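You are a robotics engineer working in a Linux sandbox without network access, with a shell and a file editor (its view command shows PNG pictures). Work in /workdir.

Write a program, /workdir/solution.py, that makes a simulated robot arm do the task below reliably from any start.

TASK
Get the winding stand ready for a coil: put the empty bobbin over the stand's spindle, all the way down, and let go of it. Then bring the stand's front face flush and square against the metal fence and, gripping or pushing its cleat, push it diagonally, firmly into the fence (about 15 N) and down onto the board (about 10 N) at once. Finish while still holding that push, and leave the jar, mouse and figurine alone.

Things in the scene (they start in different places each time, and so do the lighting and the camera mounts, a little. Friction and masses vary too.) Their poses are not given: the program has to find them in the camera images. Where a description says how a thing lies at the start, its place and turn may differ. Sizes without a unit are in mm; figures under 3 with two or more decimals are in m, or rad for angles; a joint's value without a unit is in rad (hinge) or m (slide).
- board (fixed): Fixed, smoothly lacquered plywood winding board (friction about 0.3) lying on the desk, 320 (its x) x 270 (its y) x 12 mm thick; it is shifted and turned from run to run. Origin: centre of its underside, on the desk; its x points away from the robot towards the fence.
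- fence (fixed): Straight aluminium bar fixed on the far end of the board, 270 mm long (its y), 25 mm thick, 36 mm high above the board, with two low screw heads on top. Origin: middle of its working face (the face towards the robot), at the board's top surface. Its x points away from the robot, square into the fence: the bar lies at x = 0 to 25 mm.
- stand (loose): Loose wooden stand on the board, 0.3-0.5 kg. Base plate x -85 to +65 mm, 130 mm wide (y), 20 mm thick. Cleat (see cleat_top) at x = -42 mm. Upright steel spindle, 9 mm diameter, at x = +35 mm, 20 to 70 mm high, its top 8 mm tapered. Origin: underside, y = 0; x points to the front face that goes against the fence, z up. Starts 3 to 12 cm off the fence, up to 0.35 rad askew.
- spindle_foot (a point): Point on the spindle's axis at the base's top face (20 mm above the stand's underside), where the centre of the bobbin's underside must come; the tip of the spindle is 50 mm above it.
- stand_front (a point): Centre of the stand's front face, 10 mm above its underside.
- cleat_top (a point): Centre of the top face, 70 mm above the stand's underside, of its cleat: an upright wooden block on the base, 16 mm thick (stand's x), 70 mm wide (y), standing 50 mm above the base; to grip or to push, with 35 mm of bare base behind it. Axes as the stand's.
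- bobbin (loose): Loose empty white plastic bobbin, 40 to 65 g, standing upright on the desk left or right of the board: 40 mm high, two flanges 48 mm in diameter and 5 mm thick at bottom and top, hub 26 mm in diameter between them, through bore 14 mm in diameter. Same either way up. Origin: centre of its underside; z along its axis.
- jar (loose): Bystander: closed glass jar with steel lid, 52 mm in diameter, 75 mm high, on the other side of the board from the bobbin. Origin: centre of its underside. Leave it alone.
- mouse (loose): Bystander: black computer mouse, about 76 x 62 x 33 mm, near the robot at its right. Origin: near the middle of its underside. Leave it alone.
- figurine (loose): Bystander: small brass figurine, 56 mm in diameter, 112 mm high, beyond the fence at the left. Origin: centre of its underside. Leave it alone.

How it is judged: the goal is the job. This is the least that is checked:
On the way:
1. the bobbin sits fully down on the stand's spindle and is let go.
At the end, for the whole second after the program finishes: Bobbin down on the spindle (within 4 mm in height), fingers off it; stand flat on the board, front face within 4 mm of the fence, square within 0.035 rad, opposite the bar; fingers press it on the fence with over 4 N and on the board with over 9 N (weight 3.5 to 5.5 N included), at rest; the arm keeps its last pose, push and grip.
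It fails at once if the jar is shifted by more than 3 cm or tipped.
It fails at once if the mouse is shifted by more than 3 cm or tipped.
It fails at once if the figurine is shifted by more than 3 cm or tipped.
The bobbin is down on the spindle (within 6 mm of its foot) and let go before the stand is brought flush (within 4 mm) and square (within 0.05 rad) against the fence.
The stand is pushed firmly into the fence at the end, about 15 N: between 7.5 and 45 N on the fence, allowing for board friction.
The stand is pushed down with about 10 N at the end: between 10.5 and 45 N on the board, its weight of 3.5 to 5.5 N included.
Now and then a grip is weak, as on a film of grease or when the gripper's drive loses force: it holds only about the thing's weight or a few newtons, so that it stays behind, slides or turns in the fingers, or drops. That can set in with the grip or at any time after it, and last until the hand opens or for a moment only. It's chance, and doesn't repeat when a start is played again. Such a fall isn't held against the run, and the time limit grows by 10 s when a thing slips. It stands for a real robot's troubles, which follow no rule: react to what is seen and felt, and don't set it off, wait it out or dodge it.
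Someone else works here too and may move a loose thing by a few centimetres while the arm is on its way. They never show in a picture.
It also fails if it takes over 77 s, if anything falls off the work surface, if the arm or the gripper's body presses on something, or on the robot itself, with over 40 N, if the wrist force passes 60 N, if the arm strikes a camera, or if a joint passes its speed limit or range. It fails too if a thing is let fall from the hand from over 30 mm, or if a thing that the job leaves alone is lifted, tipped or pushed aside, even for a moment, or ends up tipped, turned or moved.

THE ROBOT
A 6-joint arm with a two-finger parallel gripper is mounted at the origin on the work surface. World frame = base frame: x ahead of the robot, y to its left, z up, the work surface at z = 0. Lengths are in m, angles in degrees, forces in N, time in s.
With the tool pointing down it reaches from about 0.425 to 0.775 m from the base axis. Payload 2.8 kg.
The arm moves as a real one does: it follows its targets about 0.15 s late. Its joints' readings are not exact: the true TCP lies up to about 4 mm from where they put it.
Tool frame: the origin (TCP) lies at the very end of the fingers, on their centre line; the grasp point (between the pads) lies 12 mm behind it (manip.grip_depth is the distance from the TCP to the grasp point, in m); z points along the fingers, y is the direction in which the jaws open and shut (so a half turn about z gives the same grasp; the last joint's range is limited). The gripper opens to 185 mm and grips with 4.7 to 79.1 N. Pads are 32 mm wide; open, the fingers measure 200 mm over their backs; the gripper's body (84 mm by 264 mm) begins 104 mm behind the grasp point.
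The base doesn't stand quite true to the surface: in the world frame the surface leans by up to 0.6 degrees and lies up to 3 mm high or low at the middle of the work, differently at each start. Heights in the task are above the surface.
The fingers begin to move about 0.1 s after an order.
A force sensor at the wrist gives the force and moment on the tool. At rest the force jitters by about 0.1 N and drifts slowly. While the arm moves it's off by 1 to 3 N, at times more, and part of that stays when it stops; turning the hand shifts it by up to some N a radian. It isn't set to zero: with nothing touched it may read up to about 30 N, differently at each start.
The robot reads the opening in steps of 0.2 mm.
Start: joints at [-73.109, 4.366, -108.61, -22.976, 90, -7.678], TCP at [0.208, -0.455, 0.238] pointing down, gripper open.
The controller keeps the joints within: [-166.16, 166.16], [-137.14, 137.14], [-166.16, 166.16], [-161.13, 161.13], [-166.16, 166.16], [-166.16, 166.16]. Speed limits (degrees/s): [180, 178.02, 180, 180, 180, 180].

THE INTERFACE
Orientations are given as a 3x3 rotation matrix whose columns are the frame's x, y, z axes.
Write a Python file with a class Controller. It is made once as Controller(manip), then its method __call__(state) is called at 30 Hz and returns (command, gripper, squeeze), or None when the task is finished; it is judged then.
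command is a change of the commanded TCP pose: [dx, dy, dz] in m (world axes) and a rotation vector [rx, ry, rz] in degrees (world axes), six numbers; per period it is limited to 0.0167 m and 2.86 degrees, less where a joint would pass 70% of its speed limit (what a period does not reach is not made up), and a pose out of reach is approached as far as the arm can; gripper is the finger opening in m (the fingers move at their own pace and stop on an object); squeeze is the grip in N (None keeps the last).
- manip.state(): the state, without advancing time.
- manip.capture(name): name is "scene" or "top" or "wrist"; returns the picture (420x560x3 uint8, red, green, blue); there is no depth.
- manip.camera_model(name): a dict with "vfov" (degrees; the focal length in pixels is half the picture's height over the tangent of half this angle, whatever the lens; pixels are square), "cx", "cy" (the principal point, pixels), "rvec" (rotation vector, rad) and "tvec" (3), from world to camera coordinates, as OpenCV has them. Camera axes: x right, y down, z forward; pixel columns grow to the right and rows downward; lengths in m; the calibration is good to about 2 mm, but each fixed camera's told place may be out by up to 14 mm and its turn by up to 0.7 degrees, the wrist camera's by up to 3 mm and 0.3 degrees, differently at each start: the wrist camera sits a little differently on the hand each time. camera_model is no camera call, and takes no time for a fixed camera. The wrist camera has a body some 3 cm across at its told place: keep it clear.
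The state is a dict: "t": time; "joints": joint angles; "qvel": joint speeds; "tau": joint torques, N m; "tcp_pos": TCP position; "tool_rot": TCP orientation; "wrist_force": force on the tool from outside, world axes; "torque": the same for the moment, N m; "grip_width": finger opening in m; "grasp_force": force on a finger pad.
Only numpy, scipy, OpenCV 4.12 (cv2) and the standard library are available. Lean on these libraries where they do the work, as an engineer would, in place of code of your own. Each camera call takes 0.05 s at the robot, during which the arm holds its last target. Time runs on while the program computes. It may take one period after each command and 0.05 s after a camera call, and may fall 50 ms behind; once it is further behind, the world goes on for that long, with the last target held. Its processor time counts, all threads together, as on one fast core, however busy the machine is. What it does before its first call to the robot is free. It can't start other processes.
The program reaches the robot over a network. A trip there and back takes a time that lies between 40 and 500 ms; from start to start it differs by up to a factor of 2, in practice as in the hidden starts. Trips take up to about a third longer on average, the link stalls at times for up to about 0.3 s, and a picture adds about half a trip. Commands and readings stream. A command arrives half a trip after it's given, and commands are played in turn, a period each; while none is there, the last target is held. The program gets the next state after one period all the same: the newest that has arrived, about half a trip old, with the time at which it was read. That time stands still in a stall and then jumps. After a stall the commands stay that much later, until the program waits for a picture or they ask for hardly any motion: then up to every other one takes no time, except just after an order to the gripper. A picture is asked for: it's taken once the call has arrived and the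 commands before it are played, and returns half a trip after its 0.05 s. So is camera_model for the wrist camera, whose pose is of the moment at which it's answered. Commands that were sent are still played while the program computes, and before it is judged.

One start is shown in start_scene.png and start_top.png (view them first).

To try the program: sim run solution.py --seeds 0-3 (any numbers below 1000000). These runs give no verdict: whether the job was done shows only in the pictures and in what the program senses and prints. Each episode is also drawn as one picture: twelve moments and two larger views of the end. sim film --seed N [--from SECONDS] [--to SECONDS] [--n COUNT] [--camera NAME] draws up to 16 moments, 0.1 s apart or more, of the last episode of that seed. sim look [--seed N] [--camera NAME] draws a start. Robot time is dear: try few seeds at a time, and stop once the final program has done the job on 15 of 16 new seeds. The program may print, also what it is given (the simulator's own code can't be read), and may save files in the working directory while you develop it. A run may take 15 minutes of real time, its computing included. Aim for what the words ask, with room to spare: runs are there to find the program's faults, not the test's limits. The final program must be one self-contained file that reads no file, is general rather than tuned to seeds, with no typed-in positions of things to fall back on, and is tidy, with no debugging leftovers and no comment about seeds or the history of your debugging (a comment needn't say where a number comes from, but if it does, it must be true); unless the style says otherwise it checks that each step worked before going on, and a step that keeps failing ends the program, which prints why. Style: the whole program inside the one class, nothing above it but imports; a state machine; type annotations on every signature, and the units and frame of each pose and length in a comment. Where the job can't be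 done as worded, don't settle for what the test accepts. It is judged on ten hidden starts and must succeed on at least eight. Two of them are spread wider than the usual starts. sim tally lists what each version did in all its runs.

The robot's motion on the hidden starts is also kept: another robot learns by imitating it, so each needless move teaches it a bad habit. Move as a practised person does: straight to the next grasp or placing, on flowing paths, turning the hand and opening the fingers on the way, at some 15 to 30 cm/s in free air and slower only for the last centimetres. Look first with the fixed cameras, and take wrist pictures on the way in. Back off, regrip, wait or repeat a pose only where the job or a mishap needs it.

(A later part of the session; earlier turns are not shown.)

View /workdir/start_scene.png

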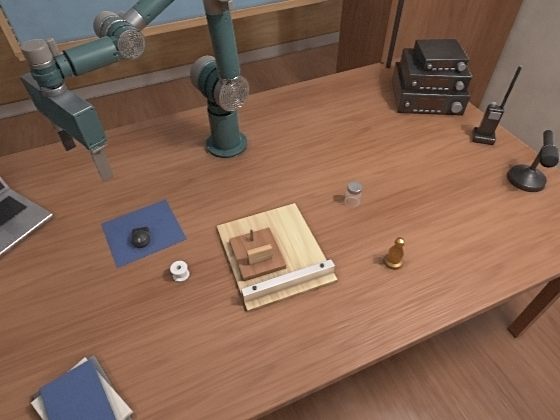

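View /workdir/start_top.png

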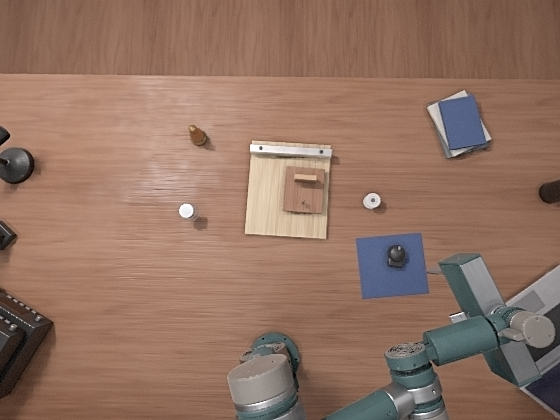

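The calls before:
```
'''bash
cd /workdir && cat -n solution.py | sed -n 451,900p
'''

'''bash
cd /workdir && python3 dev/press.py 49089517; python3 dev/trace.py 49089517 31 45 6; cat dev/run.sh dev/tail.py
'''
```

```text
   451	            yield self.step(self.hand)
   452	
   453	    def settle(self) -> Generator[Command, None, None]:
   454	        """Let the arm all but catch up with the commanded pose."""
   455	        deadline = self.now["t"] + 1.0
   456	        while self.now["t"] < deadline and (np.abs(self.now["qvel"]).max() > 4.0
   457	                                            or np.linalg.norm(self.now["tcp_pos"] - self.hand[:3]) > 0.008):
   458	            yield from self.pause(self.PERIOD)
   459	        if self.now["t"] >= deadline:   # the pose was out of reach: go on from where the arm is
   460	            self.hand = np.r_[self.now["tcp_pos"], self.hand[3:]]
   461	
   462	    def follow(self, path: Sequence[np.ndarray], speed: float, end_speed: float = 0.0,
   463	               stop: Optional[Callable[[], bool]] = None) -> Motion:
   464	        """Move through hand poses at up to this speed (m/s); False if stopped on the way."""
   465	        path = np.asarray(path)
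   466	        moves = np.diff(path, axis=0)
   467	        lengths = np.hypot(np.linalg.norm(moves[:, :3], axis=1),
   468	                           np.linalg.norm(moves[:, 3:], axis=1) * speed / self.TURN_RATE)
   469	        along, done = np.r_[0, np.cumsum(lengths)], 0.0
   470	        gain = min(self.ACCELERATION, max(speed / 0.25, 0.1))
   471	        directions = moves[:, :3] / np.maximum(lengths, 1e-9)[:, None]
   472	        bends = np.linalg.norm(np.diff(directions, axis=0), axis=1) / np.maximum(lengths[1:], 1e-9)
   473	        limits = np.r_[speed ** 2, 2 * self.ACCELERATION / np.maximum(bends, 1e-3), end_speed ** 2]   # (m/s)^2
   474	        while done < along[-1]:
   475	            if stop and stop():
   476	                self.speed = 0.0
   477	                return False
   478	            braking = np.sqrt(np.min((limits + 2 * gain * (along - done))[along > done]))
   479	            self.speed = min(speed, self.speed + gain * self.PERIOD, max(braking, 0.01))
   480	            done += self.speed * self.PERIOD
   481	            yield self.step(np.array([np.interp(done, along, column) for column in path.T]))
   482	        self.speed = end_speed
   483	        return True
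   484	
   485	    def fly(self, goal: np.ndarray, height: float, stop: Optional[Callable[[], bool]] = None) -> Motion:
   486	        """Arc over to a hand pose, crossing at no less than this height (m, world) and coming in from above."""
   487	        start, over = self.hand, self.raised(goal, max(height - goal[2], 0))
   488	        knots = [start]
   489	        if start[2] < height - 0.015:
   490	            knots += [self.raised(start, 0.3 * (height - start[2])), self.raised(start, height - start[2])]
   491	        distance = np.linalg.norm(over[:2] - start[:2])
   492	        if distance > 0.08:
   493	            legs = np.linspace(knots[-1], over, 3 + int(np.ceil(distance / 0.2)))[1:-1]
   494	            radius = np.linalg.norm(legs[:, :2], axis=1)
   495	            least = min(0.45, max(np.linalg.norm(start[:2]), np.linalg.norm(goal[:2])))
   496	            legs[:, :2] *= np.maximum(least / radius, 1)[:, None]
   497	            knots += list(legs)
   498	        return (yield from self.follow(self.curve(knots + [over, goal]), self.TRAVEL, 0.0, stop))
   499	
   500	    def descend(self, goal: np.ndarray, lined_up: float) -> Motion:
   501	        """Come down on a hand pose, in line with it from lined_up (m) above; False if something is met."""
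   502	        def bumped() -> bool:
   503	            return self.force()[2] > 8.0
   504	
   505	        self.zero = self.now["wrist_force"]
   506	        height = self.hand[2] - goal[2]
   507	        straight = min(height, lined_up)
   508	        knots = [self.hand, self.raised(goal, (height + straight) / 2), self.raised(goal, 0.75 * straight), goal]
   509	        if (yield from self.follow(self.curve(knots), 0.10, 0.0, bumped)):
   510	            return True
   511	        yield self.ease_off()
   512	        return False
   513	
   514	    def ease_off(self) -> Command:
   515	        """Take back the part of a descent that the arm has yet to make."""
   516	        return self.step(self.raised(self.hand, np.clip(self.now["tcp_pos"][2] - self.hand[2], 0, 0.016)))
   517	
   518	    def creep(self, ahead: float, down: float, lean: float = 0.0, turn: float = 0.0) -> Command:
   519	        """One period's move, or none while the link stalls.
   520	
   521	        The rates are towards the fence and downwards (m/s), tipping away from the robot and about z (rad/s).
   522	        """
   523	        plane = self.hand[3] - np.radians(self.now["joints"][0])
   524	        rates = np.r_[self.fence[:3, 0] * ahead - [0, 0, down], turn, lean * np.cos(plane), lean * np.sin(plane)]
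   525	        return self.step(self.hand + rates * self.PERIOD * (self.stale < 2))
   526	
   527	    def load(self, lack: np.ndarray) -> Command:
   528	        """One period's move that makes up what the push lacks (N, towards the fence and downwards).
   529	
   530	        The arm is stiff and its joints stick. So the elbow builds up the push, and its downward part
   531	        is trimmed by the shoulder alone, without a wrist move that would dig the stand's nose in.
   532	        """
   533	        elbow = np.clip(0.00015 * lack[0], -0.002, 0.001)
   534	        shoulder = np.clip(0.0002 * lack[1], -0.002, 0.0005 if lack[0] > 3.0 else 0.0015)
   535	        return self.creep(*(elbow * np.array(self.ELBOW_MOVE) + shoulder * np.array(self.SHOULDER_MOVE)))
   536	
   537	    def grip(self, opening: float, squeeze: float) -> Generator[Command, None, None]:
   538	        """Move the fingers and wait until they have got there or stopped on something."""
   539	        self.opening, self.squeeze = opening, squeeze
   540	        start = since = self.now["t"]
   541	        width = self.now["grip_width"]
   542	        while self.now["t"] < start + 2.0 and abs(self.now["grip_width"] - opening) > 0.008:
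   543	            yield from self.pause(self.PERIOD)
   544	            if abs(self.now["grip_width"] - width) > 0.0005:
   545	                width, since = self.now["grip_width"], self.now["t"]
   546	            if self.now["t"] > since + 0.1 and (self.now["grasp_force"] > squeeze / 2 > 0 == opening
   547	                                                or self.now["t"] > since + 0.7):
   548	                break
   549	
   550	    def force(self) -> np.ndarray:
   551	        """Force on the tool (N, world) since the sensor was last zeroed."""
   552	        return self.now["wrist_force"] - self.zero
   553	
   554	    def push(self) -> np.ndarray:
   555	        """Force (N) that the hand exerts towards the fence and downwards."""
   556	        return np.array([-self.force() @ self.fence[:3, 0], self.force()[2]])
   557	
   558	    def bobbin_lost(self) -> bool:
   559	        """Whether the fingers are no longer a flange's width apart."""
   560	        return abs(self.now["grip_width"] - 0.048) > 0.006
   561	
   562	    def cleat_lost(self) -> bool:
   563	        """Whether the fingers are no longer the cleat's thickness apart."""
   564	        return abs(self.now["grip_width"] - 0.016) > 0.003
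   565	
   566	    def cleat_slid(self) -> bool:
   567	        """Whether the fingers have come off the cleat or slid down it."""
   568	        return self.cleat_lost() or self.now["tcp_pos"][2] < self.grip_height - 0.005
   569	
   570	    # ------------------------------------------------------------------ geometry
   571	
   572	    @staticmethod
   573	    def box(x: Sequence[float], y: Sequence[float], z: Sequence[float]) -> np.ndarray:
   574	        """Corners of the box with these limits (m)."""
   575	        return np.array(list(itertools.product(x, y, z)))
   576	
   577	    def top_points(self, box: np.ndarray) -> np.ndarray:
   578	        """Points (m) about 6 mm apart over the top of a box."""
   579	        x, y = (np.linspace(a, b, int((b - a) / 0.006) + 2) for a, b in zip(box[0, :2], box[-1, :2]))
   580	        return self.box(x, y, box[-1, 2:])
   581	
   582	    @staticmethod
   583	    def cylinder(radius: float, bottom: float, top: float) -> np.ndarray:
   584	        """Rim points of a cylinder about z (m)."""
   585	        turns = np.linspace(0, 2 * np.pi, 48, endpoint=False)
   586	        return np.array([[radius * np.cos(a), radius * np.sin(a), z] for z in (bottom, top) for a in turns])
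   587	
   588	    @staticmethod
   589	    def frame(origin: Sequence[float], yaw: float = 0.0) -> np.ndarray:
   590	        """Upright 4x4 pose from an origin (m) and a turn about z (rad)."""
   591	        pose = np.eye(4)
   592	        pose[:2, :2] = [[np.cos(yaw), -np.sin(yaw)], [np.sin(yaw), np.cos(yaw)]]
   593	        pose[:3, 3] = origin
   594	        return pose
   595	
   596	    @staticmethod
   597	    def heading(pose: np.ndarray) -> float:
   598	        """Direction of a pose's x axis about its parent's z (rad)."""
   599	        return float(np.arctan2(pose[1, 0], pose[0, 0]))
   600	
   601	    @staticmethod
   602	    def apply(pose: np.ndarray, points: Any) -> np.ndarray:
   603	        """Points (m) taken from a pose's own frame to its parent's."""
   604	        return np.asarray(points) @ pose[:3, :3].T + pose[:3, 3]
   605	
   606	    @staticmethod
   607	    def raised(hand: np.ndarray, height: float) -> np.ndarray:
   608	        """A hand pose moved up (m, world)."""
   609	        return hand + [0, 0, height, 0, 0, 0]
   610	
   611	    @staticmethod
   612	    def hand_rotation(hand: np.ndarray) -> Rotation:
   613	        """Orientation of the tool frame in the world at a hand pose."""
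   614	        return Rotation.from_euler("ZYX", hand[3:] + [0, 0, np.pi])
   615	
   616	    @staticmethod
   617	    def curve(knots: Sequence[Any]) -> np.ndarray:
   618	        """Points along the polyline through three or more knots, its corners rounded."""
   619	        spline = BSpline(np.r_[0, 0, np.linspace(0, 1, len(knots) - 1), 1, 1], np.array(knots), 2)
   620	        return spline(np.linspace(0, 1, 200))
   621	
   622	    @staticmethod
   623	    def camera_pose(lens: dict) -> np.ndarray:
   624	        """World pose of a camera from its model."""
   625	        pose = np.eye(4)
   626	        pose[:3, :3], pose[:3, 3] = cv2.Rodrigues(np.asarray(lens["rvec"], float))[0], lens["tvec"]
   627	        return np.linalg.inv(pose)
   628	
   629	    def tool(self) -> np.ndarray:
   630	        """World pose of the tool frame as last read."""
   631	        pose = self.frame(self.now["tcp_pos"])
   632	        pose[:3, :3] = self.now["tool_rot"]
   633	        return pose
   634	
   635	    def project(self, matrix: np.ndarray, points: np.ndarray) -> np.ndarray:
   636	        """Pixels of points (m) under a 3x4 projection."""
   637	        rays = self.apply(matrix, points)
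   638	        return rays[..., :2] / np.maximum(rays[..., 2:], 0.01)
   639	
   640	    def hand_parts(self, opening: float) -> list[np.ndarray]:
   641	        """What the wrist camera sees of the fingers and the gripper's body (m, tool frame) at this opening (m)."""
   642	        finger = np.vstack([self.box((-0.015, 0.015), (0, 0.006), (0,)),
   643	                            self.box((-0.015, 0.015), (0, 0.012), (-0.066,)),
   644	                            self.box((-0.012, 0.012), (0, 0.018), (-0.11,))]) + [0, opening / 2, 0]
   645	        return [finger, finger * [1, -1, 1], self.box((-0.042, 0.020), (-0.132, 0.132), (-0.13, -0.116))]
   646	
   647	    def seated_spool(self) -> list[np.ndarray]:
   648	        """The bobbin's parts (m, world) when it is down on the spindle."""
   649	        return [self.apply(self.stand, part + self.SPINDLE_FOOT) for part in self.spool]
   650	
   651	    # ------------------------------------------------------------------ pictures
   652	
   653	    def top_view(self) -> View:
   654	        """A picture from the overhead camera."""
   655	        picture, lens = self.manip.capture("top"), self.manip.camera_model("top")
   656	        self.now = self.manip.state()
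   657	        return self.make_view(picture, lens, self.camera_pose(lens), [])
   658	
   659	    def wrist_view(self) -> Generator[Command, None, View]:
   660	        """A picture from the wrist camera, taken as the arm catches up with its target."""
   661	        yield from self.settle()
   662	        picture = self.manip.capture("wrist")
   663	        self.now = self.manip.state()
   664	        hand = [self.apply(self.tool(), part) for part in self.hand_parts(self.now["grip_width"])]
   665	        return self.make_view(picture, self.lens, self.tool() @ self.mount, hand)
   666	
   667	    def make_view(self, picture: np.ndarray, lens: dict, camera: np.ndarray, hand: list[np.ndarray]) -> View:
   668	        """Colour features of a picture; camera is its world pose, hand the parts in the way (m, world)."""
   669	        focal = picture.shape[0] / 2 / np.tan(np.radians(lens["vfov"]) / 2)
   670	        matrix = np.array([[focal, 0, lens["cx"]], [0, focal, lens["cy"]], [0, 0, 1]]) @ np.linalg.inv(camera)[:3]
   671	        red, green, blue = cv2.split(cv2.GaussianBlur(picture.astype(np.float32), (0, 0), 0.7))
   672	        low, high = np.minimum(np.minimum(red, green), blue), np.maximum(np.maximum(red, green), blue) + 1
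   673	        clutter = ((blue < 0.4 * red) | ((high < 90) & (low > 0.75 * high))).astype(np.uint8)
   674	        view = self.View(matrix, (green - blue / 2) / high, low / high, 2 * low - high, clutter, np.zeros_like(clutter))
   675	        return view._replace(hidden=self.cover(view, hand, 1))
   676	
   677	    def cover(self, view: View, parts: list[np.ndarray], margin: int = 4) -> np.ndarray:
   678	        """The view's hidden mask plus these convex parts (m, world), grown by a margin (pixels)."""
   679	        mask = view.hidden.copy()
   680	        for part in parts:
   681	            hull = cv2.convexHull(np.round(self.project(view.matrix, part)).astype(np.int32))
   682	            cv2.fillConvexPoly(mask, hull, 1)
   683	            cv2.polylines(mask, [hull], True, 1, 2 * margin + 1)
   684	        return mask
   685	
   686	    def plan_view(self, view: View, image: np.ndarray, plane: np.ndarray, half: Sequence[float],
   687	                  cell: float, outside: float = 0.0) -> tuple[np.ndarray, np.ndarray]:
   688	        """Image redrawn on a pose's xy plane (+-half, m), and the matrix taking (column, row, 0) to the world."""
   689	        grid = plane @ self.frame([-half[0], -half[1], 0]) @ np.diag([cell, cell, 1, 1])
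   690	        size = (round(2 * half[0] / cell) + 1, round(2 * half[1] / cell) + 1)
   691	        flat = cv2.warpPerspective(image, (view.matrix @ grid)[:, [0, 1, 3]], size,
   692	                                   flags=cv2.INTER_LINEAR | cv2.WARP_INVERSE_MAP, borderValue=outside)
   693	        return flat, grid
   694	
   695	    # ------------------------------------------------------------------ fitting models to pictures
< truncated lines 246-250 >
...      hulls = [cv2.convexHull(p, returnPoints=False).ravel() for p in pixels]
   701	        points, normals = [], []
   702	        for i, (part, pixel, hull) in enumerate(zip(parts, pixels, hulls)):
   703	            ring = np.r_[hull, hull[0]]
   704	            sides = np.diff(pixel[ring], axis=0)
   705	            lengths = np.linalg.norm(sides, axis=1)
   706	            along = np.r_[0, np.cumsum(lengths)]
   707	            count = int(np.clip(along[-1] / 3, 24, 200))
   708	            marks = (np.arange(count) + 0.5) * along[-1] / count
   709	            side = np.searchsorted(along, marks) - 1
   710	            point = np.column_stack([np.interp(marks, along, part[ring, k]) for k in range(3)])
   711	            normal = sides[side] @ np.array([[0, -1], [1, 0]]) / lengths[side, None]
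   712	            keep, beyond = np.ones(count, bool), self.project(matrix, point) + normal
   713	            for j in set(range(len(parts))) - {i}:
   714	                other = pixels[j][hulls[j]]
   715	                keep &= [cv2.pointPolygonTest(other, p, False) < 0 for p in beyond.tolist()]
   716	            points.append(point[keep])
   717	            normals.append(normal[keep])
   718	        return np.vstack(points), np.vstack(normals)
   719	
   720	    @staticmethod
   721	    def find_edges(image: np.ndarray, hidden: np.ndarray, pixels: np.ndarray, normals: np.ndarray,
   722	                   reach: int, least: float) -> tuple[np.ndarray, np.ndarray]:
   723	        """Distance (pixels) along each normal to the image's steepest fall (NaN: none), and which are in sight."""
   724	        steps = np.arange(-reach - 1, reach + 1.1, 0.5)
   725	        x, y = (pixels.T[:, :, None] + normals.T[:, :, None] * steps).astype(np.float32)
   726	        values = cv2.remap(image, x, y, cv2.INTER_LINEAR, borderMode=cv2.BORDER_REPLICATE)
   727	        blur = max(1.5, reach / 6)   # steps; a long search heeds only broad falls, not thin lines
   728	        blind = cv2.remap(hidden, x, y, cv2.INTER_NEAREST, borderValue=1)
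   729	        fall = -2.5 * blur * gaussian_filter1d(values, blur, order=1, mode="nearest")
   730	        fall[maximum_filter1d(blind, 2 * int(1.5 * blur) + 1) > 0] = 0
   731	        best = np.clip(fall.argmax(axis=1), 1, len(steps) - 2)
   732	        before, peak, after = (fall[np.arange(len(best)), best + k] for k in (-1, 0, 1))
   733	        found = (peak > least) & (peak >= np.maximum(before, after)) & (np.minimum(before, after) > 0)
   734	        shift = steps[best] + 0.25 * (after - before) / np.maximum(2 * peak - before - after, 1e-6)
   735	        middle = len(steps) // 2
   736	        return np.where(found, shift, np.nan), ~blind[:, middle - 3:middle + 4].any(axis=1)
   737	
   738	    def fit(self, view: View, guess: np.ndarray, model: tuple, spread: Sequence[float],
   739	            reaches: Sequence[int]) -> tuple[np.ndarray, float]:
   740	        """Refine a world pose until the model's silhouette lies on the picture's edges.
   741	
   742	        model is (convex parts, image that is higher inside them, least fall at an edge, hidden mask).
   743	        spread is how far the guess may be out along (m) and about (rad) its own axes; reaches are the
   744	        search distances (pixels) of the rounds. Returns the pose and the share of the silhouette confirmed.
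   745	        """
   746	        def posed(change: np.ndarray) -> np.ndarray:
   747	            move = self.frame(change[:3] * spread[:3])
   748	            move[:3, :3] = cv2.Rodrigues(change[3:] * spread[3:])[0]
   749	            return guess @ move
   750	
   751	        def misfit(change: np.ndarray) -> np.ndarray:
   752	            gaps = np.sum((self.project(view.matrix @ posed(change), points) - pixels) * normals, axis=1) - shift
   753	            return np.r_[np.arcsinh(gaps[found] / max(reach / 6, 0.7)), change]
   754	
   755	        parts, image, least, hidden = model
   756	        best, share = np.zeros(6), 0.0
   757	        for reach in reaches:
   758	            matrix = view.matrix @ posed(best)
   759	            points, normals = self.outline(matrix, parts)
   760	            pixels = self.project(matrix, points)
   761	            shift, in_sight = self.find_edges(image, hidden, pixels, normals, reach, least)
   762	            found = np.isfinite(shift)
   763	            if found.sum() < 12:
   764	                return guess, 0.0
   765	            result = least_squares(misfit, best, method="lm", xtol=1e-3, ftol=1e-3)
   766	            best, share = result.x, np.sum(np.abs(result.fun[:-6]) < 1.4) / max(in_sight.sum(), 20)
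   767	        return posed(best), float(share)
   768	
   769	    def find_rectangle(self, view: View, image: np.ndarray, hidden: np.ndarray, guess: np.ndarray,
   770	                       size: Sequence[float], half: float, yaws: np.ndarray) -> np.ndarray:
   771	        """World pose of the centre of a rectangle (size in m) that is higher in the image than its border.
   772	
   773	        It is sought in the guess's xy plane, within half (m) of its origin, at these turns from it (rad).
   774	        """
   775	        cell = max(size) / 40
   776	        smooth = cv2.GaussianBlur(image, (0, 0), 1.0)
   777	        flat, grid = self.plan_view(view, np.where(hidden, np.float32("nan"), smooth), guess,
   778	                                    (half + 30 * cell,) * 2, cell, np.nan)
   779	        slope = np.nan_to_num(np.dstack(np.gradient(flat)))
   780	        slope /= np.maximum(np.linalg.norm(slope, axis=2, keepdims=True), 0.008)   # any clear edge counts as one
   781	        x, y = np.meshgrid(np.arange(-30, 31), np.arange(-30, 31))
   782	        matches = []
   783	        for yaw in yaws:
   784	            out = np.maximum(np.abs(x * np.cos(yaw) + y * np.sin(yaw)) - size[0] / 2 / cell,
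   785	                             np.abs(y * np.cos(yaw) - x * np.sin(yaw)) - size[1] / 2 / cell)
   786	            shape = np.dstack(np.gradient(np.clip(-out, -1, 1))).astype(np.float32)
   787	            _, score, _, (column, row) = cv2.minMaxLoc(cv2.matchTemplate(slope, shape, cv2.TM_CCORR))
   788	            matches.append((score, column + 30, row + 30, yaw))
   789	        _, column, row, yaw = max(matches)
   790	        return self.frame(self.apply(grid, [column, row, 0]), self.heading(guess) + yaw)
   791	
   792	    # ------------------------------------------------------------------ finding the things
   793	
   794	    def find_fence(self, view: View) -> bool:
   795	        """Find the board within the arm's reach, and the fence on its far end, in an overhead picture."""
   796	        in_plane = (0.01, 0.01, self.FIXED, self.FIXED, self.FIXED, 0.05)
   797	        board = self.find_rectangle(view, view.pale, view.hidden, self.frame([0.6, 0, 0.012]), (0.32, 0.27), 0.3,
   798	                                    np.radians(np.arange(-45, 46, 3)))
   799	        board, _ = self.fit(view, board, ([self.plywood], view.pale, 0.006, view.hidden), in_plane, (4, 2))
   800	        flat, grid = self.plan_view(view, view.grey, board @ self.frame([0.13, 0, 0.036]), (0.07, 0.11), 0.0025)
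   801	        column = np.convolve(np.median(flat, axis=0), np.ones(11), "same").argmax()
   802	        fence = self.frame(self.apply(grid, [column - 5, flat.shape[0] // 2, -0.036]), self.heading(board))
   803	        self.fence, share = self.fit(view, fence, ([self.bar_top], view.grey, 0.03, view.hidden), in_plane, (3, 2))
   804	        self.board = self.plywood + [self.apply(np.linalg.inv(self.fence), board[:3, 3])[0], 0, 0]
   805	        return share > 0.5
   806	
   807	    def find_stand(self, view: View) -> bool:
   808	        """Find the stand on the board in an overhead picture; its cleat tells which way it faces."""
   809	        centre = self.find_rectangle(view, -view.pale, view.hidden, self.fence @ self.frame([-0.14, 0, 0.016]),
   810	                                     (0.15, 0.13), 0.11, np.radians(np.arange(0, 180, 6)))
   811	        model = ([self.base], -view.pale, 0.005, self.cover(view, [self.apply(self.fence, self.bar)], 1))
   812	        options = []
   813	        for yaw in np.arange(4) * np.pi / 2:
   814	            guess = centre @ self.frame([0, 0, -0.016], yaw) @ self.frame(np.negative(self.BASE_CENTRE))
   815	            stand, share = self.fit(view, guess, model, (0.01, 0.01, *[self.FIXED] * 3, 0.1), (4, 2))
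   816	            top = self.plan_view(view, view.pale, stand @ self.frame([-0.042, 0, 0.070]), (0.004, 0.028), 0.002)[0]
   817	            options.append((np.median(top) + 0.01 * share, share, stand))
   818	        _, share, self.stand = options[np.argmax([option[0] for option in options])]
   819	        return share > 0.4
   820	
   821	    def track_stand(self, view: View, in_front: list[np.ndarray], rise: float, shift: float,
   822	                    resting: bool = True) -> bool:
   823	        """Update the stand's and the fence's poses from a wrist picture.
   824	
   825	        in_front are parts that hide them (m, world). The stand may be out by rise in height and by shift
   826	        sideways (m). If it is resting on the board, it also gives the board's height.
   827	        """
   828	        ignored = in_front + [self.apply(self.fence, self.bar)]   # the fence's face mirrors the stand
   829	        middle = self.frame(np.add(self.BASE_CENTRE, [0, 0, 0.016]))
   830	        guess = self.find_rectangle(view, -view.pale, self.cover(view, ignored), self.stand @ middle, (0.15, 0.13),
   831	                                    shift, np.linspace(-7, 7, 13) * shift) @ np.linalg.inv(middle)
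   832	        hidden = self.cover(view, ignored + [self.apply(guess, self.cleat)])
   833	        stand, share = self.fit(view, guess, ([self.base], -view.pale, 0.005, hidden),
   834	                                (0.01, 0.01, rise, self.FIXED, self.FIXED, 0.1), (10, 4, 3))
   835	        if share < 0.55 or abs(stand[2, 3] - guess[2, 3]) > 0.016:
   836	            self.lookout = min(self.lookout + 0.04, 0.12)
   837	            return False
   838	        self.stand, self.lookout = stand, 0.0
   839	        if resting:
   840	            self.fence[2, 3] = stand[2, 3]
   841	        self.track_fence(view, in_front + [self.apply(stand, part) for part in (self.base, self.cleat)])
   842	        return True
   843	
   844	    def track_fence(self, view: View, in_front: list[np.ndarray]) -> None:
   845	        """Update the fence's pose from the board's outline and, if it is in the wrist picture, from the bar."""
   846	        far_end = self.apply(self.fence, self.box((0.0, 0.12), (-0.17, 0.17), (0.0, 0.036)))
   847	        board = ([self.board], view.pale, 0.006, self.cover(view, in_front + [far_end], 6))
   848	        bar = ([self.bar_top], np.maximum(view.grey, 0.68), 0.03, self.cover(view, in_front, 6))
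   849	        for model, needed in ((board, 0.8), (bar, 0.65)):
   850	            for reach in (10, 50):
   851	                fence, share = self.fit(view, self.fence, model, (0.01, 0.01, 0.001, self.FIXED, self.FIXED, 0.01),
   852	                                        (reach, 10, 4, 4))
   853	                if share > needed:
   854	                    self.fence_seen = self.fence_seen or model is bar
   855	                    self.fence = self.frame([*fence[:2, 3], self.fence[2, 3]], self.heading(fence))
   856	                    break
   857	
   858	    def find_bystanders(self, view: View) -> None:
   859	        """Note where an overhead picture shows the mouse and the figurine."""
   860	        flat, grid = self.plan_view(view, view.clutter, self.fence @ self.frame([-0.12, 0, 0.025]), (0.35, 0.65), 0.006)
   861	        rows, columns = np.nonzero(cv2.morphologyEx(flat, cv2.MORPH_OPEN, np.ones((3, 3))))
   862	        points = self.apply(grid, np.c_[columns, rows, 0 * rows])
   863	        self.bystanders = points[np.linalg.norm(points[:, :2] - self.home[:2], axis=1) > 0.035]
   864	
   865	    def bobbin_model(self, view: View) -> tuple:
   866	        """The bobbin as fit() wants it."""
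   867	        return self.spool, view.grey, 0.04, view.hidden
   868	
   869	    def find_upright(self, view: View, guess: np.ndarray, half: Sequence[float]) -> Optional[np.ndarray]:
   870	        """World pose of a standing bobbin, a white ring round a dark bore, within half (m) of the guess."""
   871	        cell = 0.0025
   872	        flat, grid = self.plan_view(view, np.where(view.hidden, np.float32(255), view.white),
   873	                                    guess @ self.frame([0, 0, 0.040]), half, cell)
   874	        radius = np.hypot(*np.mgrid[-8:9, -8:9]) * cell
   875	        ring = cv2.erode(flat, ((radius > 0.014) & (radius < 0.018)).astype(np.uint8), borderValue=0)
   876	        _, score, _, place = cv2.minMaxLoc(ring - cv2.blur(flat, (3, 3)))
   877	        bobbin, share = self.fit(view, self.frame(self.apply(grid, [*place, -0.040])), self.bobbin_model(view),
   878	                                 (0.005, 0.005, 0.001, *[self.FIXED] * 3), (6, 2))
   879	        return bobbin if score > 12 and share > 0.6 else None
   880	
   881	    def find_lying(self, view: View, floor: np.ndarray) -> Optional[np.ndarray]:
   882	        """World pose of a bobbin on its side, if one lies about over this point (m, world)."""
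   883	        on_side = self.frame([-0.020, 0, 0.024])
   884	        on_side[:3, :3] = Rotation.from_euler("y", np.pi / 2).as_matrix()
   885	        fits = [self.fit(view, self.frame(floor, yaw) @ on_side, self.bobbin_model(view),
   886	                         (0.0005, 0.01, 0.01, 0.3, self.FIXED, self.FIXED), (14, 6, 3, 2))
   887	                for yaw in np.radians(np.arange(0, 180, 30))]
   888	        bobbin, share = fits[np.argmax([share for _, share in fits])]
   889	        return bobbin if share > 0.7 else None
   890	
   891	    def track_bobbin(self, view: View, near: np.ndarray, half: float) -> bool:
   892	        """Update the bobbin's pose from a wrist picture, trying the grey patches within half (m) of a world point."""
   893	        hidden = self.cover(view, [self.apply(self.fence, self.bar_top)], 10)
   894	        flat, grid = self.plan_view(view, np.where(hidden, np.float32(0), view.grey),
   895	                                    self.frame([*near[:2], self.floor_under(near) + 0.025]), (half, half), 0.002)
   896	        patches = cv2.morphologyEx((flat > 0.78).astype(np.uint8), cv2.MORPH_OPEN, np.ones((7, 7)))
   897	        _, _, stats, centres = cv2.connectedComponentsWithStats(patches)
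   898	        places = self.apply(grid, np.c_[centres, np.zeros(len(centres))])[1:][stats[1:, cv2.CC_STAT_AREA] > 120]
   899	        for place in [*places[np.argsort(np.linalg.norm(places - near, axis=1))][:4], near]:
   900	            floor = np.r_[place[:2], self.floor_under(place)]
```

```text
31.15 [488.1  -6.0  51.5] err [ 0.4  0.1 -0.8] yaw -100.1 F [-1.2  0.8  3.2] T [-95.0  84.9  92.6] w 15.9 g 20.9 
31.35 [488.5  -6.0  51.5] err [ 0.4  0.1 -0.8] yaw -100.1 F [-1.2  0.6  3.1] T [-94.1  83.8  92.4] w 15.9 g 20.9 
31.55 [489.0  -6.1  51.5] err [ 0.4  0.1 -0.8] yaw -100.1 F [-1.3  0.6  2.9] T [-94.0  81.4  91.4] w 15.9 g 20.9 
31.75 [489.4  -6.2  51.5] err [ 0.4  0.1 -0.8] yaw -100.1 F [-1.1  0.4  2.8] T [-94.5  81.7  91.2] w 15.9 g 20.9 
31.95 [489.8  -6.2  51.5] err [ 0.4  0.1 -0.7] yaw -100.1 F [-2.6  0.6  3.8] T [-87.0 113.8  89.7] w 15.9 g 20.9 
('state', 32.1167, 'press_stand')
32.15 [489.8  -6.2  51.2] err [ 0.6  0.0 -0.5] yaw -100.1 F [-4.1  1.1  3.7] T [-77.9 150.6  78.5] w 15.9 g 20.9 
32.35 [489.9  -6.2  51.0] err [ 0.7 -0.0 -0.3] yaw -100.1 F [-5.4  1.3  3.5] T [-73.7 177.4  69.4] w 15.9 g 20.9 
32.55 [489.9  -6.2  50.9] err [ 0.8 -0.0 -0.2] yaw -100.1 F [-5.8  1.4  3.5] T [-70.4 188.5  67.4] w 15.9 g 20.9 
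32.75 [489.9  -6.2  50.8] err [ 0.9 -0.0 -0.1] yaw -100.1 F [-6.2  1.8  3.5] T [-67.6 196.2  64.9] w 15.9 g 20.9 
32.95 [490.0  -6.2  50.8] err [ 1.0 -0.1 -0.1] yaw -100.1 F [-6.4  1.6  3.5] T [-67.5 200.2  63.5] w 15.9 g 20.9 
33.15 [490.0  -6.2  50.7] err [ 1.1 -0.1  0.0] yaw -100.1 F [-6.9  1.7  3.6] T [-64.2 210.3  61.7] w 15.9 g 20.9 
33.35 [490.0  -6.3  50.6] err [ 1.2 -0.1  0.1] yaw -100.1 F [-7.1  1.8  3.4] T [-62.5 218.9  59.5] w 15.9 g 20.9 
33.55 [490.1  -6.3  50.5] err [ 1.3 -0.1  0.2] yaw -100.1 F [-7.6  1.7  3.4] T [-61.4 226.9  57.3] w 15.9 g 20.9 
33.75 [490.1  -6.3  50.5] err [ 1.5 -0.1  0.3] yaw -100.1 F [-7.7  1.9  3.6] T [-59.7 235.9  56.1] w 15.9 g 20.9 
33.95 [490.2  -6.3  50.4] err [ 1.6 -0.2  0.3] yaw -100.1 F [-8.0  1.8  3.5] T [-58.3 244.3  54.5] w 15.9 g 20.9 
34.15 [490.2  -6.3  50.3] err [ 1.7 -0.2  0.4] yaw -100.1 F [-8.3  2.0  3.6] T [-57.4 253.1  54.0] w 15.9 g 20.9 
34.35 [490.2  -6.3  50.2] err [ 1.8 -0.2  0.5] yaw -100.1 F [-8.9  2.0  3.5] T [-58.3 264.1  52.9] w 15.9 g 20.9 
34.55 [490.3  -6.3  50.1] err [ 1.9 -0.2  0.6] yaw -100.1 F [-9.4  2.0  3.5] T [-56.3 273.8  53.0] w 15.9 g 20.9 
34.75 [490.3  -6.3  50.0] err [ 2.0 -0.3  0.7] yaw -100.1 F [-9.7  1.9  3.8] T [-54.6 285.8  52.6] w 15.9 g 20.9 
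34.95 [490.3  -6.3  49.9] err [ 2.2 -0.3  0.8] yaw -100.1 F [-10.3   1.9   3.7] T [-53.6 296.9  52.9] w 15.9 g 20.9 
35.15 [490.3  -6.3  49.8] err [ 2.3 -0.3  0.9] yaw -100.1 F [-10.6   2.3   3.5] T [-51.6 307.5  52.7] w 15.9 g 20.9 
35.35 [490.3  -6.3  49.8] err [ 2.4 -0.3  0.9] yaw -100.1 F [-11.1   2.0   3.6] T [-50.2 315.8  52.6] w 15.9 g 20.9 
35.55 [490.3  -6.3  49.7] err [ 2.5 -0.3  1.0] yaw -100.1 F [-11.1   2.3   3.7] T [-49.0 323.8  52.6] w 15.9 g 20.9 
35.75 [490.3  -6.3  49.6] err [ 2.5 -0.3  1.1] yaw -100.1 F [-11.5   2.1   3.7] T [-48.2 329.7  53.1] w 15.9 g 20.9 
35.95 [490.4  -6.3  49.5] err [ 2.6 -0.4  1.1] yaw -100.1 F [-11.8   2.2   3.5] T [-46.6 336.1  53.6] w 15.9 g 20.9 
36.15 [490.4  -6.3  49.4] err [ 2.7 -0.4  1.2] yaw -100.1 F [-12.0   2.5   3.7] T [-46.0 341.7  52.4] w 15.9 g 20.9 
36.35 [490.4  -6.3  49.3] err [ 2.7 -0.4  1.2] yaw -100.1 F [-12.3   2.5   3.7] T [-45.2 348.8  53.5] w 15.9 g 20.9 
36.55 [490.4  -6.3  49.2] err [ 2.8 -0.4  1.3] yaw -100.1 F [-12.4   2.7   3.7] T [-44.5 352.9  53.4] w 15.9 g 20.9 
36.75 [490.4  -6.3  49.2] err [ 2.8 -0.4  1.3] yaw -100.1 F [-12.4   2.7   3.8] T [-43.4 357.4  53.2] w 15.9 g 20.9 
36.95 [490.4  -6.3  49.1] err [ 2.9 -0.4  1.3] yaw -100.1 F [-12.7   2.6   3.6] T [-42.1 362.3  53.8] w 15.9 g 20.9 
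37.15 [490.4  -6.3  49.0] err [ 2.9 -0.4  1.4] yaw -100.1 F [-12.7   2.7   3.8] T [-42.7 365.1  53.3] w 15.9 g 20.9 
37.35 [490.4  -6.3  48.9] err [ 3.0 -0.4  1.4] yaw -100.1 F [-13.0   2.3   3.9] T [-42.1 370.5  53.8] w 15.9 g 20.9 
37.55 [490.4  -6.3  48.8] err [ 3.0 -0.4  1.4] yaw -100.1 F [-13.1   2.8   3.9] T [-40.8 373.2  53.2] w 15.9 g 20.9 
37.75 [490.4  -6.3  48.8] err [ 3.0 -0.4  1.3] yaw -100.1 F [-13.3   2.5   4.0] T [-39.3 375.0  52.8] w 15.9 g 20.9 
37.95 [490.4  -6.3  48.6] err [ 3.0 -0.4  1.3] yaw -100.1 F [-13.2   2.6   3.8] T [-39.8 372.2  53.2] w 15.9 g 20.9 
38.15 [490.4  -6.3  48.5] err [ 3.0 -0.4  1.3] yaw -100.1 F [-13.3   2.8   3.7] T [-39.7 373.5  53.5] w 15.9 g 20.9 
38.35 [490.5  -6.3  48.3] err [ 3.0 -0.4  1.3] yaw -100.1 F [-13.3   2.7   3.7] T [-40.7 370.5  53.5] w 15.9 g 20.9 
38.55 [490.5  -6.3  48.2] err [ 2.9 -0.4  1.2] yaw -100.1 F [-13.5   2.5   3.9] T [-39.8 371.4  53.4] w 15.9 g 20.9 
38.75 [490.5  -6.3  48.0] err [ 2.9 -0.4  1.3] yaw -100.1 F [-13.0   2.5   4.0] T [-41.2 368.1  53.1] w 15.9 g 20.9 
38.95 [490.5  -6.3  47.9] err [ 2.9 -0.4  1.3] yaw -100.1 F [-13.5   2.3   4.1] T [-41.4 366.2  53.6] w 15.9 g 20.9 
39.15 [490.5  -6.3  47.8] err [ 2.9 -0.4  1.3] yaw -100.1 F [-13.2   2.5   4.0] T [-41.5 366.9  54.1] w 15.9 g 20.9 
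39.35 [490.5  -6.3  47.6] err [ 3.0 -0.4  1.3] yaw -100.1 F [-13.3   2.4   4.1] T [-41.6 367.1  54.1] w 15.9 g 20.9 
39.55 [490.5  -6.3  47.5] err [ 3.0 -0.4  1.4] yaw -100.1 F [-13.2   2.6   4.1] T [-41.4 368.9  55.0] w 15.9 g 20.9 
39.75 [490.5  -6.3  47.4] err [ 2.9 -0.4  1.2] yaw -100.1 F [-13.4   2.7   4.1] T [-40.3 370.5  54.7] w 15.9 g 20.9 
39.95 [490.5  -6.3  47.3] err [ 2.9 -0.4  1.3] yaw -100.1 F [-13.2   2.6   4.0] T [-41.7 368.0  54.5] w 15.9 g 20.9 
40.15 [490.5  -6.3  47.1] err [ 2.9 -0.4  1.2] yaw -100.1 F [-13.3   2.6   4.0] T [-41.1 366.3  54.7] w 15.9 g 20.9 
40.35 [490.5  -6.3  46.9] err [ 2.9 -0.4  1.2] yaw -100.1 F [-13.2   2.6   3.8] T [-41.8 360.9  54.4] w 15.9 g 20.9 
40.55 [490.5  -6.3  46.8] err [ 2.9 -0.4  1.3] yaw -100.1 F [-13.2   2.5   3.8] T [-41.9 357.8  54.6] w 15.9 g 20.9 
40.75 [490.5  -6.3  46.6] err [ 2.9 -0.4  1.3] yaw -100.1 F [-13.4   2.7   3.8] T [-41.6 361.6  54.6] w 15.9 g 20.9 
40.95 [490.5  -6.3  46.5] err [ 2.9 -0.4  1.2] yaw -100.1 F [-13.3   2.7   3.9] T [-42.4 361.7  55.6] w 15.9 g 20.9 
41.15 [490.5  -6.3  46.4] err [ 2.9 -0.4  1.2] yaw -100.1 F [-13.4   2.8   3.9] T [-42.4 358.7  54.7] w 15.9 g 20.9 
41.35 [490.5  -6.3  46.2] err [ 2.9 -0.4  1.3] yaw -100.1 F [-13.2   2.7   4.0] T [-43.0 358.4  55.8] w 15.9 g 20.9 
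41.55 [490.5  -6.3  46.1] err [ 2.9 -0.4  1.3] yaw -100.1 F [-13.2   2.8   3.8] T [-42.2 360.2  55.3] w 15.9 g 20.9 
41.75 [490.5  -6.3  46.0] err [ 2.9 -0.4  1.2] yaw -100.1 F [-13.3   2.7   4.2] T [-42.3 360.9  56.8] w 15.9 g 20.9 
41.95 [490.5  -6.3  45.9] err [ 2.9 -0.4  1.2] yaw -100.1 F [-13.1   2.8   4.1] T [-42.3 358.4  56.4] w 15.9 g 20.9 
42.15 [490.5  -6.3  45.7] err [ 2.8 -0.4  1.2] yaw -100.1 F [-13.4   2.8   3.8] T [-42.7 357.1  56.2] w 16.1 g 20.9 
42.35 [490.5  -6.3  45.5] err [ 2.8 -0.4  1.1] yaw -100.1 F [-13.6   2.7   4.2] T [-44.5 353.3  56.3] w 16.1 g 20.9 
42.55 [490.5  -6.3  45.3] err [ 2.7 -0.4  1.0] yaw -100.1 F [-13.2   2.9   4.2] T [-45.3 348.2  56.4] w 16.1 g 20.9 
42.75 [490.5  -6.3  45.1] err [ 2.8 -0.4  1.1] yaw -100.1 F [-13.1   2.5   4.1] T [-44.8 345.1  57.2] w 16.1 g 20.9 
42.95 [490.5  -6.3  45.0] err [ 2.8 -0.4  1.2] yaw -100.1 F [-13.1   2.6   4.1] T [-44.2 347.7  57.1] w 16.1 g 20.9 
43.15 [490.5  -6.3  44.9] err [ 2.8 -0.4  1.2] yaw -100.1 F [-13.1   2.5   3.9] T [-43.1 350.8  57.6] w 16.1 g 20.9 
43.35 [490.5  -6.3  44.8] err [ 2.8 -0.4  1.1] yaw -100.1 F [-13.3   2.4   3.8] T [-42.9 352.2  57.1] w 16.1 g 20.9 
43.55 [490.5  -6.3  44.7] err [ 2.8 -0.4  1.2] yaw -100.1 F [-13.2   2.5   3.6] T [-43.7 349.6  57.1] w 16.1 g 20.9 
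43.75 [490.5  -6.3  44.6] err [ 2.9 -0.4  1.3] yaw -100.1 F [-13.2   2.8   4.0] T [-42.8 352.7  57.4] w 16.1 g 20.9 
43.95 [490.5  -6.3  44.5] err [ 2.9 -0.4  1.3] yaw -100.1 F [-13.3   2.6   3.8] T [-42.4 355.2  57.7] w 16.1 g 20.9 
('state', 44.15, 'regrip_cleat')
44.15 [490.5  -6.3  44.4] err [ 2.6 -0.4  1.1] yaw -100.1 F [-13.1   2.6   3.9] T [-41.8 356.9  57.8] w 16.1 g 20.9 
44.35 [491.7  -6.5  45.0] err [-1.1  0.2 -0.6] yaw -100.1 F [ 0.9 -0.1  2.6] T [-99.3  38.6  94.1] w 25.0 g 0.0 
44.42 [492.2  -6.6  45.4] err [-1.8  0.4 -1.0] yaw -100.2 F [-0.5 -0.2 -1.0] T [-99.2  46.9  93.7] w 35.2 g 0.0 cpu 38
('state', 44.575, 'grasp_cleat')
44.67 [492.5  -7.0  46.1] err [-2.1  1.2 -4.1] yaw -100.5 F [-0.7  0.5 -1.6] T [-100.7   50.0   94.4] w 40.0 g 0.0 
44.88 [490.6  -6.7  43.6] err [-0.2  1.0 -1.6] yaw -100.5 F [-1.1  0.3 -1.4] T [-99.7  52.2  91.5] w 38.6 g 0.0 
#!/bin/bash
cd /workdir; mkdir -p dev/logs; cat solution.py dev/tail.py $2 > dev/dbg.py; sim run dev/dbg.py --seeds $1


import pickle as _pk, time as _tm
_Base = Controller
class Controller(_Base):
    def __init__(s, m):
        s.L = []; s.pics = []; s.fits = []; s.cur = ''; s.key = None; s.f = None; s.extra = 0; s.hold = []; s.n = (0, 0, 0)
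        class M:
            grip_depth = m.grip_depth
            def state(_): return m.state()
            def camera_model(_, n):
                c = m.camera_model(n)
                if n == 'top' and s.key is None: s.key = '%08d' % int(abs(c['tvec'][1]) * 1e8); print('key', s.key)
                return c
            def capture(_, n): return m.capture(n)
        super().__init__(M())
    def make_view(s, picture, lens, camera, hand):
        v = super().make_view(picture, lens, camera, hand)
        s.pics.append(dict(im=picture, lens=lens, cam=camera, hand=hand, now=s.now, matrix=v.matrix, state=s.cur, cmd=s.hand.copy(),
                           stand=s.stand.copy(), fence=s.fence.copy(), bobbin=s.bobbin.copy(), held=s.held.copy(), board=s.board.copy()))
        return v
    def fit(s, view, guess, model, spread, reaches):
        p, sh = super().fit(view, guess, model, spread, reaches)
        s.fits.append((len(s.pics) - 1, guess, p, sh, list(model[0])+([model[0][0]] if model[0][0] is s.board or len(model[0][0])==4 else [])))
        return p, sh
    def __call__(s, st):
        g = s.machine.gi_yieldfrom
        n = g.__name__ if g is not None else (s.cur or 'survey')
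        if n != s.cur: s.cur = n; s.L.append(('state', st['t'], n))
        t = _tm.process_time()
        try: r = super().__call__(st)
        except Exception:
            import traceback; traceback.print_exc(); print(traceback.format_exc()); r = None
        if r is None and s.cur == 'press_stand' and s.extra < 30:
            s.extra += 1; r = (np.zeros(6), s.opening, s.squeeze)
            f = s.force(); s.hold.append([-f @ s.fence[:3, 0], f[2]])
            if s.extra == 30: print('hold fwd %.1f..%.1f down %.1f..%.1f' % (*np.percentile(np.array(s.hold)[:, 0], [0, 100]), *np.percentile(np.array(s.hold)[:, 1], [0, 100])), 'gap %.1f skew %.2f' % (s.gap_and_skew()[0] * 1e3, np.degrees(s.gap_and_skew()[1])))
        s.L.append(('tick', st, s.hand.copy(), s.zero.copy(), _tm.process_time() - t, s.opening))
        if s.f is None: s.f = open(f'/workdir/dev/logs/{s.key}.pkl', 'wb')
        _pk.dump((s.L[s.n[0]:], s.pics[s.n[1]:], s.fits[s.n[2]:]), s.f); s.f.flush(); s.n = (len(s.L), len(s.pics), len(s.fits))
        if r is None: print(' '.join(f'{x[2]}@{x[1]:.1f}' for x in s.L if x[0] == 'state'))
        return r
```

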